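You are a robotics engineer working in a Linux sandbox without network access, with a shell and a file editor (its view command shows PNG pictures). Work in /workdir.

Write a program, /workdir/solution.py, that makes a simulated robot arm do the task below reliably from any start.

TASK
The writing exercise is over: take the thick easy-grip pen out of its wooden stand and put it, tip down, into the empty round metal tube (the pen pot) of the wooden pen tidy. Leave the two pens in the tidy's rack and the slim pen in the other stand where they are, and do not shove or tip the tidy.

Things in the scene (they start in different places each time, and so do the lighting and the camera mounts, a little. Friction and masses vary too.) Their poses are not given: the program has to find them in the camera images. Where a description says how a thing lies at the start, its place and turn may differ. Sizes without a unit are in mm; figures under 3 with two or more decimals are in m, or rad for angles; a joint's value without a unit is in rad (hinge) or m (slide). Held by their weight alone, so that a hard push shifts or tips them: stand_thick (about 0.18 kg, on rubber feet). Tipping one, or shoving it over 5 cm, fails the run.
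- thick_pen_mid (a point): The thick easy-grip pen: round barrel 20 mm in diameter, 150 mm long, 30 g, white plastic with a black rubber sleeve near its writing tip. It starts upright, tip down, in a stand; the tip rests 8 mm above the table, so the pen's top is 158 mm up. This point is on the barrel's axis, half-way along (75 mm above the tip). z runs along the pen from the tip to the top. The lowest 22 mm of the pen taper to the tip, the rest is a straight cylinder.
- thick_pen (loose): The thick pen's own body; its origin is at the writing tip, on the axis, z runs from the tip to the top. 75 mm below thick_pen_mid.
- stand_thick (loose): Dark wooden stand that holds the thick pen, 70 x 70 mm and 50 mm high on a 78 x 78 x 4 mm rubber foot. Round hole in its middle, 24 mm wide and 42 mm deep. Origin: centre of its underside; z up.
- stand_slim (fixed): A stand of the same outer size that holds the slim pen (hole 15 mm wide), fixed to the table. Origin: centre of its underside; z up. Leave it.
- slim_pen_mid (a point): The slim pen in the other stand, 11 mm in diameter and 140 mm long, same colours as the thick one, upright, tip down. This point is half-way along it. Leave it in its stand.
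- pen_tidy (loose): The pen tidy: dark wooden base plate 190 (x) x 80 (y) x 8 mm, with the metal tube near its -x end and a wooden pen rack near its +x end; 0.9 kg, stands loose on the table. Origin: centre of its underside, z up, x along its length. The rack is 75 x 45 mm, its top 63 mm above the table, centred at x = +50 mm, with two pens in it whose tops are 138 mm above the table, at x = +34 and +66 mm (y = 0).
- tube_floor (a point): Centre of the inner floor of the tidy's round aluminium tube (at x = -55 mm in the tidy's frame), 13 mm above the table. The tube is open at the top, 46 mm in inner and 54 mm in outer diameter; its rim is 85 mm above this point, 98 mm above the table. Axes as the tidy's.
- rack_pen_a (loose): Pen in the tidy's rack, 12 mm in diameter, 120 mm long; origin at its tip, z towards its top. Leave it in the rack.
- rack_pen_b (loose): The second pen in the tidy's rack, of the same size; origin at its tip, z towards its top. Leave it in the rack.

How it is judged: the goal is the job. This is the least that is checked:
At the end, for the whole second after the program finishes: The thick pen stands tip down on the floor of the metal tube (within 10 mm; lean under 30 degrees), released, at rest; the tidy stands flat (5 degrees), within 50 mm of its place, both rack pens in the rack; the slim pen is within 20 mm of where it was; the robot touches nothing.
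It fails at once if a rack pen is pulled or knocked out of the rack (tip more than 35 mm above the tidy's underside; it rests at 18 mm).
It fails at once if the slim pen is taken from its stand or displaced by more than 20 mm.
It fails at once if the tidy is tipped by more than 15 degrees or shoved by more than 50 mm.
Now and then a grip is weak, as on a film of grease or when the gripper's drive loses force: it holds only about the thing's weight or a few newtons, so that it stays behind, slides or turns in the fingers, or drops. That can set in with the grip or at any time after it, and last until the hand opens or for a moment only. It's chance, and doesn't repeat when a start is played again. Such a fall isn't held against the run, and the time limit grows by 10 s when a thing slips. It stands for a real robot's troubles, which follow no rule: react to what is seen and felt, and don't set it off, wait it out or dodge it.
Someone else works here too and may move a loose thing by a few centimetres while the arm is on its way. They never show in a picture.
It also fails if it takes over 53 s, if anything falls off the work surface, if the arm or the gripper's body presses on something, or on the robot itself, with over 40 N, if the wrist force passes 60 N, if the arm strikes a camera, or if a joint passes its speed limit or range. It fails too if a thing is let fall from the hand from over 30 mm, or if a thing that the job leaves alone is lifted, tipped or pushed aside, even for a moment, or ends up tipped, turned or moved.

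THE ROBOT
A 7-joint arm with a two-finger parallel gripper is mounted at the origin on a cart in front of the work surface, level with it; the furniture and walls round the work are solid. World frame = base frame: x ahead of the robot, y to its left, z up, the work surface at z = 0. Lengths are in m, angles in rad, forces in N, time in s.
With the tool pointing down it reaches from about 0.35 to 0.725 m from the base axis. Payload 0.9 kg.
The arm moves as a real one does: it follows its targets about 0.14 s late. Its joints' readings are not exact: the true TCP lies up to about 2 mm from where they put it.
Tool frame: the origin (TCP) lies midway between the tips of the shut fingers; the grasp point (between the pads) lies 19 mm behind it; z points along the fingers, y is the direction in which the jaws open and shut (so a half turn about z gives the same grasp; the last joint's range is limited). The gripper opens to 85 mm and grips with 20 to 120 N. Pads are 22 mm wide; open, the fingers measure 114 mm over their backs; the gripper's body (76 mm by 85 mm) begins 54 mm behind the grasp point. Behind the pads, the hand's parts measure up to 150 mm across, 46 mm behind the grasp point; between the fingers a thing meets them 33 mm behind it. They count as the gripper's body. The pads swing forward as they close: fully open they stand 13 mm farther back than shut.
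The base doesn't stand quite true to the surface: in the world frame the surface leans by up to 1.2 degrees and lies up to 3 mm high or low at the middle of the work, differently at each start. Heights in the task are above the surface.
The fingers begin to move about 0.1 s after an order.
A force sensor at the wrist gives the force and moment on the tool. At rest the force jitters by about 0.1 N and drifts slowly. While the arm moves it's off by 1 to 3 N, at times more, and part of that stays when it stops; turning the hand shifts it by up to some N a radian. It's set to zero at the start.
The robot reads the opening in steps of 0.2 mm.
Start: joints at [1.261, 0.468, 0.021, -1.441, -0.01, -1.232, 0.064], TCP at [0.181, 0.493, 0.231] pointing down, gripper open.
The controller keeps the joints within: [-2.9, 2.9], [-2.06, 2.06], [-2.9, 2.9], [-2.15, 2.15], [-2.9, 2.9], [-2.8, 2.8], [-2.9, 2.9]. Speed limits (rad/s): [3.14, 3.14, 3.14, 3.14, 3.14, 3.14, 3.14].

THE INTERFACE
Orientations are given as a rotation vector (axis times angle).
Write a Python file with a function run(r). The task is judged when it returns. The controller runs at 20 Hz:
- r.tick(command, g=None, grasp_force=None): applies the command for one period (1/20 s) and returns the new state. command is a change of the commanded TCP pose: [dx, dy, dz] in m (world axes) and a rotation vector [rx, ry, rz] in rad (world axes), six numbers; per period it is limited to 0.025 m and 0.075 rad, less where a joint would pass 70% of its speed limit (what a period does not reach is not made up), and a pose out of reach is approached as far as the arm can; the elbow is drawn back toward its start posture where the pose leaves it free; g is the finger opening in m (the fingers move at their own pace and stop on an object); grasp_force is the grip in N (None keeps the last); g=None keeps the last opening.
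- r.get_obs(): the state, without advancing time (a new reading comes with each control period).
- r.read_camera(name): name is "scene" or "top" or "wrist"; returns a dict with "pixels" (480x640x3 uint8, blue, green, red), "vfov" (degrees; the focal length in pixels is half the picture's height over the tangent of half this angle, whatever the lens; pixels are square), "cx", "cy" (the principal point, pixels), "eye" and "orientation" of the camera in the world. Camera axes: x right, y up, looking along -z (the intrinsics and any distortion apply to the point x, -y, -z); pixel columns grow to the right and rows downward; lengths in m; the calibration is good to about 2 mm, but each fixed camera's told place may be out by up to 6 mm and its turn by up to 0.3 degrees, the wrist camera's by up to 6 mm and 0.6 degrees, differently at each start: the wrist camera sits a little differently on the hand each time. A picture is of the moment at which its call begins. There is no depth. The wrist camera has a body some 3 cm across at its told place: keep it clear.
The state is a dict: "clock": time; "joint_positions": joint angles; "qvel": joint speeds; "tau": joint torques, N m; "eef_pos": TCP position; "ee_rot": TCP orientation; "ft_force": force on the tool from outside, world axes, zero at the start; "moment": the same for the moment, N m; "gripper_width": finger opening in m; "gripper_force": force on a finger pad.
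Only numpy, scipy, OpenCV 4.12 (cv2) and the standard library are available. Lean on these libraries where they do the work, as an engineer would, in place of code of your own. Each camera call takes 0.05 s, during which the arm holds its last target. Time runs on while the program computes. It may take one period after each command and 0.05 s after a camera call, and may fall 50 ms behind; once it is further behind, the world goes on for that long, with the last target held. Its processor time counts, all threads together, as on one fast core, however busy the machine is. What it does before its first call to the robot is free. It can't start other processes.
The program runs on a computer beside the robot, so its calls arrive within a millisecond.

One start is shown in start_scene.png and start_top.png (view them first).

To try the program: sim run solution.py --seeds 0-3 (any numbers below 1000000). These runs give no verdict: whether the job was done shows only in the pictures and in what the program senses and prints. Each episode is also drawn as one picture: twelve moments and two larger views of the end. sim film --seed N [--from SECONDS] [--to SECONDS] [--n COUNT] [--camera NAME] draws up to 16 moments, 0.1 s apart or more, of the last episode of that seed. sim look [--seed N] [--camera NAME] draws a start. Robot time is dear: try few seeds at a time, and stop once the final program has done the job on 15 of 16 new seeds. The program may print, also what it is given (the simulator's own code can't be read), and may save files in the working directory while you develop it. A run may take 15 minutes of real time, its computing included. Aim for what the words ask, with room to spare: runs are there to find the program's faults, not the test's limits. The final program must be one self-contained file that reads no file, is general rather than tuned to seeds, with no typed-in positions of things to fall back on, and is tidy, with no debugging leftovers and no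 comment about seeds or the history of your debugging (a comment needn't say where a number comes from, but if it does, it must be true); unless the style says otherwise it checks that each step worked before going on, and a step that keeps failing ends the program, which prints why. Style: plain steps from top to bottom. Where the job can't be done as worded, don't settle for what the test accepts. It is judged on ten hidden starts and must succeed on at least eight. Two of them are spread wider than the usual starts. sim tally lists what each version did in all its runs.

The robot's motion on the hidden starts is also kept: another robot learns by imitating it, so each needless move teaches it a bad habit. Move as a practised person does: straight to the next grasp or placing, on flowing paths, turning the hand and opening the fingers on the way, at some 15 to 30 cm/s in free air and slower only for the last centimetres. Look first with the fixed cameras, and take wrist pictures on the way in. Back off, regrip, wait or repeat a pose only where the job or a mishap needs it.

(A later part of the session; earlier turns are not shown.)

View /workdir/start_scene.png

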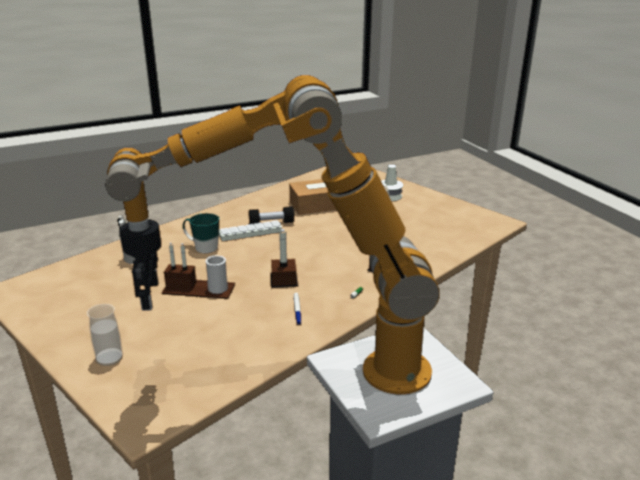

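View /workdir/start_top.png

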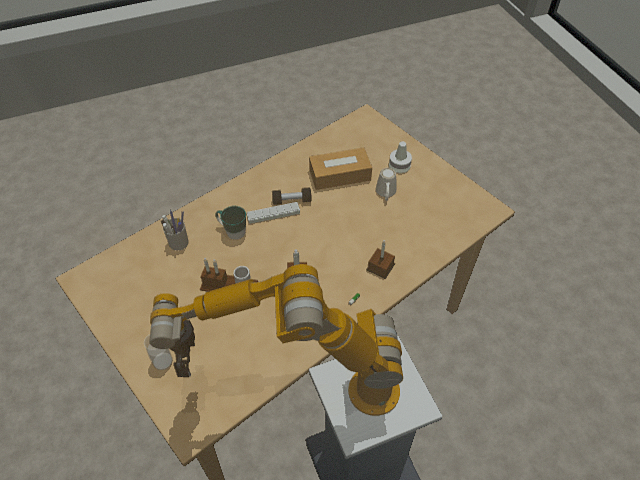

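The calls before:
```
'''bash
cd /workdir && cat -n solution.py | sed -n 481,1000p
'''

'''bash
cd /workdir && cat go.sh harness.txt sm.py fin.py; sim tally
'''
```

```text
   481	
   482	
   483	def resample(waypoints, step):
   484	    waypoints = np.array(waypoints)
   485	    arc = lengths(waypoints)
   486	    places = np.linspace(0, arc[-1], int(arc[-1] / step) + 3)
   487	    return np.transpose([np.interp(places, arc, column) for column in waypoints.T])
   488	
   489	
   490	def across(a, b):
   491	    """Waypoints from a to b: straight, but bowed out where that would pass close to the base."""
   492	    middle = (a + b)[:2] / 2
   493	    bulge = max(0, min(.46, np.hypot(*a[:2]), np.hypot(*b[:2])) - np.hypot(*middle)) * np.r_[unit(middle), 0, 0, 0]
   494	    return [a + t * (b - a) + 4 * t * (1 - t) * bulge for t in np.linspace(0, 1, 9)]
   495	
   496	
   497	class Arm:
   498	    def __init__(self, robot):
   499	        self.robot, self.obs = robot, robot.get_obs()
   500	        self.R = Rot.from_rotvec(self.obs["ee_rot"]).as_matrix()
   501	        self.pose = np.r_[self.obs["eef_pos"], bearing(self.R[:, 0]), 0]        # as commanded
   502	        self.opening, self.squeeze = None, None
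   503	
   504	    def step(self, target):
   505	        """One period towards the target, cut short here so that the controller never has to."""
   506	        change = twist(self.pose[:3], self.R, target)
   507	        joints = np.linalg.pinv(kinematics(self.obs["joint_positions"])[2]) @ change
   508	        share = 1 / max(1, np.linalg.norm(change[:3]) / .02, np.linalg.norm(change[3:]) / .07, np.abs(joints).max() / .08)
   509	        pose = self.pose + share * (target - self.pose)
   510	        self.obs = self.robot.tick(twist(self.pose[:3], self.R, pose), self.opening, self.squeeze)
   511	        self.pose, self.R = pose, hand_rotation(pose)
   512	
   513	    def hold(self, seconds, until=lambda: False):
   514	        for _ in range(round(seconds * 20)):
   515	            self.step(self.pose)
   516	            if until():
   517	                break
   518	
   519	    def move(self, waypoints, watch=None, creep=0., rounding=.03):
   520	        """Follow a route with rounded corners, creeping over its last `creep` metres.
   521	
   522	        watch(remaining) returns None, the pose where the route should now end, or a word that stops the
   523	        move. Returns that word, or "touched" if the hand met something, or "arrived"."""
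   524	        path = resample([self.pose] + list(waypoints), .002)
   525	        pad = int(2000 * rounding) + 1
   526	        path = gaussian_filter1d(np.pad(path, ((pad, pad), (0, 0)), "reflect", reflect_type="odd"),
   527	                                 rounding / .002, axis=0)[pad:-pad]
   528	        arc = lengths(path)
   529	        bend = np.linalg.norm(np.gradient(unit(np.gradient(path * POSE_SCALE, axis=0)), axis=0), axis=1) / .002
   530	        limits = np.minimum(CRUISE, np.sqrt(.9 / (bend + 1e-3)))
   531	        done, speed, shift, wanted = 0, 0, np.zeros(5), np.zeros(5)
   532	        forces, clock = [], self.robot.get_obs()["clock"] - .05
   533	        while done < arc[-1] or np.linalg.norm((path[-1] + wanted - self.pose) * POSE_SCALE) > .001:
   534	            remaining = arc[-1] - done
   535	            news = watch(remaining) if watch else None
   536	            if isinstance(news, str):
   537	                return news
   538	            if news is not None:
   539	                wanted = news - path[-1]
   540	            now = self.robot.get_obs()["clock"]
   541	            dt, clock = np.clip(now - clock, .05, .1), now
   542	            error = np.linalg.norm((wanted - shift) * POSE_SCALE)
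   543	            shift += (wanted - shift) * min(7 * dt, .15 * dt / max(error, 1e-6))
   544	            limit = min(np.sqrt(limits ** 2 + 2 * SLOW_DOWN * np.abs(arc - done))[arc >= done - .002].min(),
   545	                        np.sqrt(CREEP ** 2 + 2 * SLOW_DOWN * max(remaining - creep - speed * dt, 0)))
   546	            if remaining < .10:
   547	                limit = min(limit, NEAR_SPEED)
   548	            if remaining < .13 and np.hypot(*(wanted - shift)[:2]) > .005:
   549	                limit = 0                       # line up with the new place before going further in
   550	            speed = np.clip(limit, speed - 2 * dt, speed + SPEED_UP * dt)
   551	            done = min(done + speed * dt, arc[-1])
   552	            self.step(np.array([np.interp(done, arc, column) for column in path.T]) + shift)
   553	            forces.append(self.obs["ft_force"])
   554	            push = forces[-1] - np.median(forces[-16:], axis=0)
   555	            if push[2] > (2.5 if remaining < creep else 6) or np.hypot(*push[:2]) > 12:
   556	                self.step(np.r_[self.obs["eef_pos"] + .0005 * UP, self.pose[3:]])
   557	                self.hold(.1)
   558	                return "touched"
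   559	        return "arrived"
   560	
   561	
   562	# ---------------------------------------------------------------- the job
   563	# A grip is (offset, length, angle): the pen lies in the tool's x-z plane, `offset` beside the grasp
   564	# point, with its tip `length` ahead of it and pointing `angle` from the fingers towards the camera.
   565	
   566	GRIP_LENGTH = .127
   567	GRIP_FORCE, HARD_GRIP_FORCE = 40, 90
   568	HOVER_Z = .225                      # height of the finger tips over the table with an empty hand
   569	CARRY_Z = .180                      # height of the pen's tip in flight, clear of the other pens
   570	LEAN = np.radians(5)                # the pen is set down leaning, so that it has little way to topple
   571	
   572	
   573	class GiveUp(Exception):
   574	    pass
   575	
   576	
   577	def gripped_pen(grip):
   578	    """Tip and axis of the pen in the tool frame."""
   579	    offset, length, angle = grip
   580	    R = about_y(angle)
   581	    return GRASP_POINT + R @ (offset, 0, length), -R[:, 2]
   582	
   583	
   584	def grip_change(a, b):
   585	    return np.linalg.norm(gripped_pen(a)[0] - gripped_pen(b)[0])
   586	
   587	
   588	def slope_along(axis, heading):
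   589	    """How far the pen's tip points ahead of straight down, seen along the jaws' axis."""
   590	    return np.arctan2(-axis @ direction(heading, 0), axis[2])
   591	
   592	
   593	class Job:
   594	    def __init__(self, robot):
   595	        self.robot, self.arm = robot, Arm(robot)
   596	        self.mount_error, self.last_look = np.zeros(3), -1
   597	        self.fallen = None                      # the pen's state once it is out of its stand
   598	        self.clutter = np.zeros((0, 3))
   599	
   600	    # --- looking
   601	
   602	    def fixed_views(self):
   603	        return [View(self.robot.read_camera(name)) for name in ("top", "scene")]
   604	
   605	    def wrist_view(self):
   606	        obs, shot = self.robot.get_obs(), self.robot.read_camera("wrist")
   607	        self.last_look, self.arm.obs = obs["clock"], self.robot.get_obs()
   608	        self.seen_from = Rot.from_rotvec(obs["ee_rot"]).as_matrix(), obs["eef_pos"]
   609	        return View(shot, self.seen_from[0] @ self.mount_error)
   610	
   611	    def look_due(self, every):
   612	        return self.arm.obs["clock"] - self.last_look > every - .01
   613	
   614	    def find_things(self):
   615	        for _ in range(3):
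   616	            self.first_views = self.fixed_views()
   617	            if layout := survey(self.first_views):
   618	                break
   619	        else:
   620	            raise GiveUp("the tidy and the two stands are not in the fixed cameras' pictures")
   621	        self.tidy, stand, self.slim_stand = layout
   622	        self.stand = np.r_[stand, 0, 0]
   623	        error, quality = wrist_mount_error(self.robot.read_camera("wrist"), self.robot.get_obs())
   624	        if quality > .25:
   625	            self.mount_error = error
   626	
   627	    def follow(self, view, shape_of, state, spread, shape, yaws):
   628	        """The state of a standing thing from a wrist picture, searching round if it has been moved."""
   629	        best, quality = fit([view], shape_of, state, spread)
   630	        if quality < .55:
   631	            pose = search([view], shape, state[:4], yaws, .06, .004)[1]
   632	            pose = search([view], shape, pose, [0], .012)[1]
   633	            best, quality = max((best, quality), fit([view], shape_of, np.r_[pose, state[4:]], spread), key=lambda f: f[1])
   634	        return (best, True) if quality > .45 and abs(best[2]) < .016 else (state, False)
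   635	
   636	    def follow_tidy(self, view):
   637	        if not view.sees(tube_floor(self.tidy) + .05 * UP):
   638	            return False
   639	        self.tidy, seen = self.follow(view, lambda pose: standing(TIDY, pose), self.tidy,
   640	                                      np.array([.01, .01, .005, .2]), TIDY[:3], (-20, 0, 20))
   641	        return seen
   642	
   643	    def follow_pen(self, view):
   644	        if self.fallen is None:
   645	            if not view.sees(self.stand[:3] + .1 * UP):
   646	                return False
   647	            self.stand, seen = self.follow(view, stand_with_pen, self.stand,
   648	                                           np.array([.01, .01, .005, .2, .04, .04]), STAND, (-30, -15, 0, 15, 30, 45))
   649	            return seen
   650	        propped = not self.lies_flat()
   651	        state, quality = fit([view], lambda s: pen_shape(*fallen_pen(s)), self.fallen,
   652	                             np.array([.01, .01, .003 if propped else 1e-5, .2, .05 if propped else 1e-4]))
   653	        if quality > .4:
   654	            self.fallen = state
   655	        return quality > .4
   656	
   657	    def seen_grip(self, view, guess):
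   658	        """The grip as a wrist picture shows it, or None."""
   659	        R, position = self.seen_from
   660	        shape_of = lambda grip: moved(pen_shape(*gripped_pen(grip)), R, position)
   661	        spread = np.array([.001, .012, .04])
   662	        grip, quality = fit([view], shape_of, guess, spread, (12, 4))
   663	        if quality < .3:
   664	            grips = np.array([(guess[0], length, angle) for length in np.arange(.11, .17, .01)
   665	                              for angle in np.arange(-1.8, 1.8, .06)])
   666	            tips, axes = np.moveaxis(np.array([gripped_pen(g) for g in grips]), 1, 0)
   667	            guess = grips[pen_support([view], position + tips @ R.T, axes @ R.T).argmax()]
   668	            grip, quality = fit([view], shape_of, guess, spread, (12, 4))
   669	        return grip if quality > .3 else None
   670	
   671	    def follow_grip(self, view):
   672	        """If the pen has slid or turned in the fingers, allow for it and squeeze harder."""
   673	        grip = self.seen_grip(view, self.grip + self.grip_bias)
   674	        if grip is not None and grip_change(grip - self.grip_bias, self.grip) > .006:
   675	            self.grip, self.arm.squeeze = grip - self.grip_bias, HARD_GRIP_FORCE
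   676	
   677	    def pen(self):
   678	        return pen_in_stand(self.stand) if self.fallen is None else fallen_pen(self.fallen)
   679	
   680	    def lies_flat(self):
   681	        return self.fallen is not None and abs(self.fallen[4]) < .1
   682	
   683	    def near_tube(self):
   684	        return np.linalg.norm((self.arm.pose[:3] - tube_floor(self.tidy))[:2]) < .13
   685	
   686	    def table_z(self):
   687	        return (self.stand[2] + self.tidy[2]) / 2
   688	
   689	    def recheck_tidy(self):
   690	        """Look with the fixed cameras whether the tidy has been moved."""
   691	        views = self.fixed_views()
   692	        here = search(views, TIDY, self.tidy, [0], .009)[0]
   693	        score, pose = search(views, TIDY, self.tidy, range(-24, 25, 6), .06)
   694	        if score > here + 15 and np.linalg.norm((pose - self.tidy)[:2]) > .015:
   695	            self.tidy = pose
   696	
   697	    def find_pen(self, set_down):
   698	        """Find the pen once it has left the hand and come to rest. True if it is in the tube."""
   699	        turns, last, deadline = [0, 0, .35, -.7], None, self.arm.obs["clock"] + 15
   700	        while self.robot.get_obs()["clock"] < deadline:
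   701	            views = self.fixed_views() + [self.wrist_view()]
   702	            self.follow_tidy(views[-1])
   703	            others = [solid for solid in self.standing_things() if solid[1] == GREY]
   704	            in_tube = leaning_pen(views, tube_floor(self.tidy), TUBE_RIM - TUBE_FLOOR, .013, (4, 9, 15, 21), others)[0]
   705	            if set_down and in_tube > .15:
   706	                return True
   707	            in_stand, axis = leaning_pen(views, self.stand[:3] + .008 * UP, .042, .002, (0, 5, 10, 14, 18), others)
   708	            lying, state = lying_pen(views, self.first_views, self.table_z(), others) if in_stand < 1.2 else (0, None)
   709	            if in_stand > max(lying, in_tube, .5):
   710	                self.fallen, self.stand[4:] = None, axis[:2] / axis[2]
   711	                return False
   712	            if lying > max(in_tube, .75):
   713	                self.fallen = state
   714	                if last is not None and np.linalg.norm(state[:3] - last) < .007:
   715	                    self.follow_pen(views[-1])
   716	                    points = clutter(views + self.first_views, self.table_z())
   717	                    tip, axis = self.pen()
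   718	                    nearest = tip + np.clip((points - tip) @ axis, 0, PEN_LENGTH)[:, None] * axis
   719	                    self.clutter = points[np.linalg.norm(points - nearest, axis=1) > .016]
   720	                    return False
   721	                last = state[:3]
   722	            elif in_tube > .35:
   723	                return True
   724	            elif not turns:
   725	                break
   726	            elif turn := turns.pop(0):          # the arm may be hiding it
   727	                aside = bearing(self.arm.pose) + turn
   728	                self.arm.move(across(self.arm.pose, np.r_[.52 * direction(aside, 0)[:2], .3, aside, 0]))
   729	        raise GiveUp("the pen cannot be found at rest")
   730	
   731	    # --- planning
   732	
   733	    def grasp_pose(self, heading, length, angle):
   734	        tip, axis = self.pen()
   735	        point = tip + length * axis
   736	        if self.fallen is None:                 # the closing jaws stand the pen upright in its hole
   737	            side = direction(heading + np.pi / 2, 0)
   738	            point += side * np.clip(side @ (self.stand[:3] - point), -.004, .004)
   739	        pose = hand_pose(point, GRASP_POINT, heading, slope_along(axis, heading) - angle)
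   740	        pose[2] = max(pose[2], self.table_z() + .011 * abs(np.sin(pose[4])) + .002)
   741	        return pose
   742	
   743	    def set_down_pose(self, heading, grip):
   744	        """The pen's tip on the tube's floor, or just above it if the fingers would otherwise meet the rim."""
   745	        tip = tube_floor(self.tidy) + max(0, .118 - grip[1]) * UP
   746	        return hand_pose(tip, gripped_pen(grip)[0], heading, LEAN - grip[2])
   747	
   748	    def way_up(self, pose, z):
   749	        """Waypoints from a grasp up to height z, setting out along the pen if that stands in its hole."""
   750	        way = self.pen()[1] if self.fallen is None else UP
   751	        ahead = direction(pose[3], 0)
   752	        clear = pose + np.r_[.06 * (UP + ahead * (way @ ahead) / way[2]), 0, 0]
   753	        return [pose, clear, np.r_[clear[:2], max(z, clear[2]), clear[3:]]]
   754	
   755	    def route_to_pen(self, grasp):
   756	        start, down = self.arm.pose, self.way_up(grasp, HOVER_Z)[::-1]
   757	        if np.linalg.norm((start - down[0])[:2]) < .02 and np.abs(start - grasp)[3:].max() < .2:
   758	            return [start] + down[1:]
   759	        return [start] + across(np.r_[start[:2], max(start[2], HOVER_Z), start[3:]], down[0]) + down
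   760	
   761	    def route_to_tube(self, start, goal, lift):
   762	        over = goal + np.r_[(CARRY_Z - TUBE_FLOOR) * UP, 0, 0]
   763	        up = self.way_up(start, over[2]) if lift else [start, np.r_[start[:2], max(start[2], over[2]), start[3:]]]
   764	        looking_down = np.r_[over[:4], .2] if lift and abs(goal[4]) > .5 else over
   765	        return up + across(up[-1], looking_down) + [over, goal]
   766	
   767	    def standing_things(self):
   768	        return standing(TIDY, self.tidy) + standing(STAND, self.stand) + standing(SLIM_IN_STAND, self.slim_stand)
   769	
   770	    def choose_set_down(self, q, start, grip, things, lift, margin):
   771	        """The heading nearest the hand's own from which the pen can be put in the tube, or None."""
   772	        outward = bearing(tube_floor(self.tidy))
   773	        obstacles = np.vstack([things, self.clutter[np.linalg.norm((self.clutter - self.tidy[:3])[:, :2], axis=1) > .14]])
   774	        turns = np.radians(np.arange(-150, 151, 25))
   775	        for heading in outward + turns[np.argsort(np.abs(turns) + .8 * np.abs(turns + bearing(start) - start[3]))]:
   776	            goal = self.set_down_pose(heading, grip)
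   777	            if (clearance(goal, obstacles) > .006
   778	                    and joints_after(q, self.route_to_tube(start, goal, lift), margin) is not None):
   779	                return heading
   780	        return None
   781	
   782	    def choose_grasp(self):
   783	        """(heading, length, angle) of a grasp that is clear, in reach, and lets the pen be put in the tube."""
   784	        tip, axis = self.pen()
   785	        outward, things = bearing(tip + GRIP_LENGTH * axis), filled(self.standing_things())
   786	        obstacles = things if self.fallen is None else np.vstack([things, self.clutter])
   787	        headings = [outward + (bearing(way) - outward + np.pi) % (2 * np.pi) - np.pi for way in (-axis, axis)]
   788	        if self.fallen is None:                 # from above, the jaws square to any lean
   789	            heading = outward if axis[2] > np.cos(.1) else min(headings, key=lambda h: abs(h - outward))
   790	            upright = np.clip(slope_along(axis, heading), -.15, .15)
   791	            grasps = [(heading, GRIP_LENGTH, upright + tilt) for tilt in (0, -.12, -.24, .12, -.36)]
   792	        else:                                   # fingers slanted towards the tip, camera in front or behind
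   793	            grasps = [(heading, length, sense * min(slant, abs(slope_along(axis, heading))))
   794	                      for heading, sense in zip(headings, (1, -1))
   795	                      for slant in (.7, .95, 1.2, 1.5) for length in (.122, .136, .110, .098)]
   796	            grasps.sort(key=lambda g: abs(g[2]) + .25 * abs(g[0] - outward) + .5 * (g[2] < 0) + 20 * abs(g[1] - .122)
   797	                        - 200 * min(clearance(self.grasp_pose(*g), obstacles), .01))
   798	        for heading, length, angle in grasps:
   799	            grasp = self.grasp_pose(heading, length, angle)
   800	            if clearance(grasp, obstacles) < -.002:
   801	                continue
   802	            q = joints_after(self.arm.obs["joint_positions"], self.route_to_pen(grasp), .1)
   803	            if q is not None and self.choose_set_down(q, grasp, (0, length, angle), things, True, .1) is not None:
   804	                return heading, length, angle
   805	        raise GiveUp("there is no clear grasp on the pen within reach")
   806	
   807	    # --- steps
   808	
   809	    def reach_for_pen(self):
   810	        """Bring the open fingers round the pen's top end. True if they are there."""
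   811	        heading, length, angle = self.choose_grasp()
   812	        flat = self.lies_flat()
   813	        feel = np.r_[0, 0, -.012 * flat, 0, 0]  # a lying pen is taken from where the fingers feel the table
   814	        widths = []                             # of the pen in the stand, from each picture that shows it
   815	
   816	        def watch(remaining):
   817	            if remaining < .35:
   818	                self.arm.opening = .050 if self.fallen is None else .036
   819	            if remaining < .07 and self.fallen is None and not widths:
   820	                return "unseen"
   821	            if not (.02 < remaining < .24 and self.look_due(.2)):
   822	                return None
   823	            view, before = self.wrist_view(), self.grasp_pose(heading, length, angle)
   824	            if not self.follow_pen(view):
   825	                return None
   826	            if self.fallen is None:
   827	                widths.append(pen_width([view], self.stand))
   828	                if len(widths) > 1 and np.median(widths) < UNSURE_WIDTH:
   829	                    return "slim pen"
   830	            grasp = self.grasp_pose(heading, length, angle)
   831	            if remaining < .05 and np.linalg.norm((grasp - before)[:2]) > .012:
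   832	                return "moved"                  # too close to swerve
   833	            return grasp + feel
   834	
   835	        route = self.route_to_pen(self.grasp_pose(heading, length, angle) + feel)
   836	        outcome = self.arm.move(route, watch, creep=.019 * flat)
   837	        if outcome == "slim pen":
   838	            self.stand, self.slim_stand = np.r_[self.slim_stand, 0, 0], self.stand[:4]
   839	        if outcome == "touched" and flat and self.arm.pose[2] < self.grasp_pose(heading, length, angle)[2] + .008:
   840	            self.arm.step(self.arm.pose + np.r_[.003 * UP, 0, 0])      # the pads swing forward as they close
   841	            self.arm.hold(.1)
   842	            return True
   843	        return outcome == "arrived"
   844	
   845	    def close_on_pen(self):
   846	        """Shut the fingers. True if they hold something as thick as the pen."""
   847	        arm = self.arm
   848	        arm.opening, arm.squeeze = 0., GRIP_FORCE
   849	        unloaded = arm.obs["ft_force"][2]
   850	        for _ in range(14):
   851	            pressing = arm.obs["ft_force"][2] - unloaded > 8
   852	            arm.step(arm.pose + np.r_[.001 * pressing * UP, 0, 0])
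   853	            if arm.obs["gripper_width"] < .022 and (arm.obs["gripper_force"] > 10 or not self.holding()):
   854	                break
   855	        view = self.wrist_view()
   856	        tip, axis = self.pen()
   857	        angle = slope_along(axis, arm.pose[3]) - arm.pose[4]
   858	        offset, _, length = (arm.R.T @ (tip - arm.obs["eef_pos"]) - GRASP_POINT) @ about_y(angle)
   859	        self.grip, self.grip_bias = np.array([offset, length, angle]), np.zeros(3)
   860	        seen = self.seen_grip(view, self.grip)
   861	        if seen is not None and grip_change(seen, self.grip) < .01:
   862	            self.grip_bias = seen - self.grip   # what the camera makes of a pen that has not moved yet
   863	        return self.holding()
   864	
   865	    def holding(self):
   866	        return .013 < self.arm.obs["gripper_width"] < .024
   867	
   868	    def carry_to_tube(self):
   869	        """Lift the pen, carry it over and lower it onto the tube's floor. True if it stands there."""
   870	        start, first_grip = self.arm.pose, self.grip
   871	        for attempt in range(4):
   872	            outcome = self.carry(lift=attempt == 0)
   873	            if outcome == "sliding":
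   874	                self.put_back(start, first_grip)
   875	            if outcome in ("set down", "lost", "sliding"):
   876	                return outcome == "set down"
   877	        raise GiveUp("the pen does not go into the tube")
   878	
   879	    def carry(self, lift):
   880	        """One try at the tube from where the hand is; the word says how it ended."""
   881	        arm, start, first_grip = self.arm, self.arm.pose, self.grip
   882	        heading = self.choose_set_down(arm.obs["joint_positions"], start, self.grip, filled(self.standing_things()), lift, .01)
   883	        if heading is None:
   884	            raise GiveUp("the pen cannot be brought to the tube as it is held")
   885	        goal = lambda: self.set_down_pose(heading, self.grip) - np.r_[.007 * UP, 0, 0]      # on past the floor, to feel it
   886	        tube_seen = entering = False
   887	
   888	        def watch(remaining):
   889	            nonlocal tube_seen, entering
   890	            if not self.holding():
   891	                return "lost"
   892	            if arm.obs["gripper_force"] < GRIP_FORCE / 2:
   893	                arm.squeeze = HARD_GRIP_FORCE
   894	            over_stand = lift and self.fallen is None and np.linalg.norm((arm.pose - start)[:2]) < .015
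   895	            due = remaining > .145 and self.look_due(.2 if over_stand or self.near_tube() else .45)
   896	            if entering or not (due or remaining < .125):
   897	                return None
   898	            entering = remaining < .125         # the last look, just above the rim
   899	            if abs(arm.pose[4]) < 1.1:          # else the wrist camera looks past the table
   900	                view = self.wrist_view()
   901	                self.follow_grip(view)
   902	                if self.near_tube() and not over_stand and view.sees(tube_floor(self.tidy) + .05 * UP):
   903	                    view.ignore(moved(SHUT_HAND + pen_shape(*gripped_pen(self.grip + self.grip_bias)), *self.seen_from))
   904	                    tube_seen = self.follow_tidy(view)
   905	            if entering and not tube_seen:
   906	                self.recheck_tidy()
   907	            if self.grip[1] > PEN_LENGTH + .02:
   908	                return "lost"
   909	            if over_stand and self.grip[1] > first_grip[1] + .008:
   910	                return "sliding"
   911	            if abs(self.grip[2] - first_grip[2]) > .2:
   912	                return "turned"
   913	            return None if lift and arm.pose[2] < start[2] + .08 and not entering else goal()
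   914	
   915	        outcome = arm.move(self.route_to_tube(start, goal(), lift), watch, creep=.013, rounding=.035)
   916	        if not self.holding():
   917	            return "lost"
   918	        if outcome in ("arrived", "touched") and np.linalg.norm((arm.pose - goal())[:3]) < .025:
   919	            return "set down"
   920	        return outcome
   921	
   922	    def put_back(self, start, first_grip):
   923	        """Lower a pen that slides as it is lifted back into its stand, to take a fresh grip."""
   924	        self.arm.hold(.25)
   925	        self.follow_grip(self.wrist_view())
   926	        down = start + np.r_[(self.grip[1] - first_grip[1] + .004) * UP, 0, 0]
   927	        if self.holding() and self.arm.pose[2] > down[2] + .01:
   928	            self.arm.move([np.r_[down[:2], self.arm.pose[2], down[3:]], down],
   929	                          lambda remaining: None if self.holding() else "lost", creep=.01, rounding=.005)
   930	
   931	    def let_go(self):
   932	        """Open the fingers and draw them back clear of the pen."""
   933	        arm = self.arm
   934	        on_table = arm.pose[2] < .08
   935	        arm.opening = .036 if on_table else .060
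   936	        arm.hold(.5, until=lambda: arm.obs["gripper_width"] > .030)
   937	        if arm.pose[2] < HOVER_Z - .03:
   938	            back = arm.pose - np.r_[(0 if on_table else .05) * arm.R[:, 2], 0, 0]
   939	            arm.move([back, np.r_[back[:2], max(back[2], HOVER_Z - .02), back[3:]]], rounding=.015)
   940	
   941	
   942	def run(r):
   943	    job = Job(r)
   944	    try:
   945	        job.find_things()
   946	        for _ in range(5):
   947	            set_down = False
   948	            if not job.reach_for_pen():
   949	                print("The fingers did not get round the pen.")
   950	                if job.fallen is None:
   951	                    job.let_go()
   952	                    continue
   953	            elif not job.close_on_pen():
   954	                print("The fingers did not close on the pen.")
   955	            elif not (set_down := job.carry_to_tube()):
   956	                print("The pen slipped.")
   957	            job.let_go()
   958	            if job.find_pen(set_down):
   959	                print("The pen is in the tube.")
   960	                return
   961	        raise GiveUp("the pen is still not in the tube after five tries")
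   962	    except GiveUp as reason:
   963	        print("Stopped:", reason)
```

```text
# go.sh seeds tag [fault]
python3 mk.py "$3"; sim run dev.py --seeds $1 > g.log; python3 ren.py $2
import pickle,time,traceback
np.set_printoptions(precision=3,suppress=True,linewidth=200)
class Rec:
    def __init__(s,r): s.r=r;s.L=[];s.S=[];s.job=None;s.t0=None;s.n='/workdir/data/g%d_%d.pkl'%(time.time_ns(),__import__('os').getpid());s.f=open(s.n,'wb');print('FILE',s.n,flush=True)
    def get_obs(s): return s.r.get_obs()
    def read_camera(s,n):
        o=s.r.get_obs();c=s.r.read_camera(n);s.S.append((n,c,o));pickle.dump(('S',(n,c,o)),s.f);s.f.flush();return c
    def tick(s,c,g=None,f=None):
        if FAULT and FAULT[0]!='M' and s.L:
            o=s.L[-1][1]
            if s.t0 is None and getattr(s,'carry',None) and o['clock']>s.carry+s.delay: s.t0=o['clock'];LOG('INJECT',o['eef_pos'])
            if s.t0 is not None and o['clock']<s.t0+.24: g=.0225
        o=s.r.tick(c,g,f);s.L.append((np.array(c),o,g));pickle.dump(('L',s.L[-1]),s.f);s.f.flush();return o
def run(r):
    global LOG,fit,leaning_pen,lying_pen
    R=Rec(r);out=[]
    def put(o): pickle.dump(('O',' '.join(map(str,o))),R.f);R.f.flush()
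    def LOG(*a):
        put(('%.2f'%r.get_obs()['clock'],)+a)
        if R.job: pickle.dump(('J',{k:v for k,v in vars(R.job).items() if isinstance(v,np.ndarray) and v.size<10}),R.f)
    def wrap(cls,name,extra=lambda s:()):
        f=getattr(cls,name)
        def g(s,*a,**k):
            if name=='carry_to_tube' and not hasattr(R,'carry'):
                R.carry=r.get_obs()['clock'];R.delay=eval(FAULT if FAULT[:1] not in 'M' else '0',dict(u=(s.stand[0]*1e6)%1))
            v=f(s,*a,**k);R.job=s if cls is Job else R.job;LOG(name,v,*extra(s));return v
        setattr(cls,name,g)
    wrap(Job,'find_things',lambda s:(s.tidy,s.stand,s.slim_stand,s.mount_error*1e3))
    wrap(Job,'follow_pen',lambda s:(s.stand.copy() if s.fallen is None else s.fallen,))
    wrap(Job,'follow_tidy',lambda s:(tube_floor(s.tidy),))
    wrap(Job,'follow_grip',lambda s:(s.grip,))
    wrap(Job,'close_on_pen',lambda s:(s.grip,s.grip_bias,s.arm.obs['gripper_width'],(s.arm.obs['eef_pos']-s.arm.pose[:3])*1e3))
    for n in('choose_grasp','find_pen','recheck_tidy','put_back'): wrap(Job,n)
    wrap(Job,'carry_to_tube')
    wrap(Arm,'move',lambda s:(s.pose,(s.obs['eef_pos']-s.pose[:3])*1e3))
    if FAULT[:1]=='M':
        import copy
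        ft,fp,fi=Job.follow_tidy,Job.follow_pen,Job.find_things;Z=eval(FAULT[1:]);D={}
        def fi2(s):
            fi(s);a=s.stand[0]*1e6;D['s']=.04*direction(a,0);D['t']=.04*direction(a*1.7,0);s.stand[:3]+=D['s'];s.tidy[:3]+=D['t']
            if len(Z)>2: s.stand,s.slim_stand=np.r_[s.slim_stand+np.r_[D['s'],0],0,0],s.stand[:4]-np.r_[D['s'],0];s.stand[:3]-=D['s'];D['s']=None
        def sh(s,v,k,z,st):
            if D[k] is None: return v
            if s.arm.obs['eef_pos'][2]<z and np.linalg.norm((s.arm.pose[:3]-st)[:2])<.03:
                LOG('MOVED',D[k],s.arm.obs['eef_pos']);D[k]=None
                if k=='t': s.tidy[3]+=.15
                else: s.stand[3]+=.3
                return v
            v=copy.copy(v);v.eye=v.eye+D[k];return v
        Job.find_things=fi2
        def fp2(s,v):
            v.eye=sh(s,v,'s',Z[0],s.stand[:3]).eye;return fp(s,v)
        Job.follow_pen=fp2
        Job.follow_tidy=lambda s,v:ft(s,sh(s,v,'t',Z[1],tube_floor(s.tidy)))
    f0,l0,y0=fit,leaning_pen,lying_pen
    def fit(*a,**k):
        v=f0(*a,**k);put(('  fit',v[0],round(v[1],2)));return v
    global pen_width
    w0=pen_width
    def pen_width(*a):
        v=w0(*a);put(('  fit width',round(v*1e3,1)));return v
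    def leaning_pen(*a):
        v=l0(*a);LOG('leaning',round(float(v[0]),2),v[1]);return v
    def lying_pen(*a):
        v=y0(*a);LOG('lying',*v);return v
    try: run0(R)
    except Exception: traceback.print_exc(file=__import__('sys').stdout)
    finally:
        t=r.get_obs()['clock']
        try:
            for k in range(2):
                R.read_camera('wrist')
                for _ in range(8): r.tick(np.zeros(6))
        except BaseException: pass
        print('end %.2f'%t)
import pickle,sys,re,numpy as np
for n in sys.argv[1:]:
    L,S,out,J=pickle.load(open(f'data/{n}.pkl','rb'));print('==',n);last={}
    for i,o in enumerate(out):
        k=o.split()[1] if not o.startswith('  fit') else 'fit'
        if k=='fit':continue
        if k.startswith('follow'):
            v=np.array(re.search(r'\[(.*?)\]',o)[1].split(),float)[:3]
            if k in last and np.abs(v-last[k]).max()<.004 and 'False' not in o: continue
            last[k]=v
        print('  ',o.replace('np.float64',''))
import pickle,sys,numpy as np,cv2
T=[]
for n in sys.argv[1:]:
    L,S,out,J=pickle.load(open(f'data/{n}.pkl','rb'));W=[c['pixels'] for k,c,o in S if k=='wrist']
    im=np.vstack([W[-2][130:400,200:500],W[-1][130:400,200:500]]);im=np.uint8(255*(im/255)**.7);cv2.putText(im,n,(5,20),0,.6,(0,0,255),2);T.append(im if len(sys.argv)<14 else im[270:])
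T+=[T[0]*0]*(-len(T)%6)
cv2.imwrite('m.png',np.vstack([np.hstack(T[k:k+6]) for k in range(0,len(T),6)]))
versions 1-2: 22 runs
version 3, probe.py: 2 runs, on seeds 2-3; peak wrist force 17 N, highest fall 0 mm, largest shift of a thing to be left alone 3 mm
version 4, dev.py: 2 runs, on seeds 0-1; peak wrist force 12 N, highest fall 0 mm, largest shift of a thing to be left alone 1 mm
version 5, dev.py: 8 runs, on seeds 2-9; peak wrist force 15 N, highest fall 0 mm, largest shift of a thing to be left alone 2 mm
version 6, dev.py: 4 runs, on seeds 10-13; peak wrist force 8 N, highest fall 202 mm, largest shift of a thing to be left alone 2 mm
version 7, dev.py: 4 runs, on seeds 13-16; peak wrist force 61 N, highest fall 151 mm, largest shift of a thing to be left alone 1 mm
version 8, dev.py: 3 runs, on seeds 17-19; peak wrist force 12 N, highest fall 14 mm, largest shift of a thing to be left alone 2 mm
version 9, dev.py: 1 runs, on seeds 16; peak wrist force 17 N, highest fall 125 mm, largest shift of a thing to be left alone 1 mm
version 10, dev.py: 1 runs, on seeds 19; peak wrist force 12 N, highest fall 11 mm, largest shift of a thing to be left alone 8 mm
version 11, dev.py: 4 runs, on seeds 20-23; peak wrist force 22 N, highest fall 133 mm, largest shift of a thing to be left alone 2 mm
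version 12, dev.py: 3 runs, on seeds 24-26; peak wrist force 8 N, highest fall 0 mm, largest shift of a thing to be left alone 2 mm
version 13, dev.py: 2 runs, on seeds 24-25; peak wrist force 13 N, highest fall 0 mm, largest shift of a thing to be left alone 1 mm
version 14, dev.py: 1 runs, on seeds 27; peak wrist force 23 N, highest fall 1 mm, largest shift of a thing to be left alone 0 mm
The program as it stands hasn't run.
```

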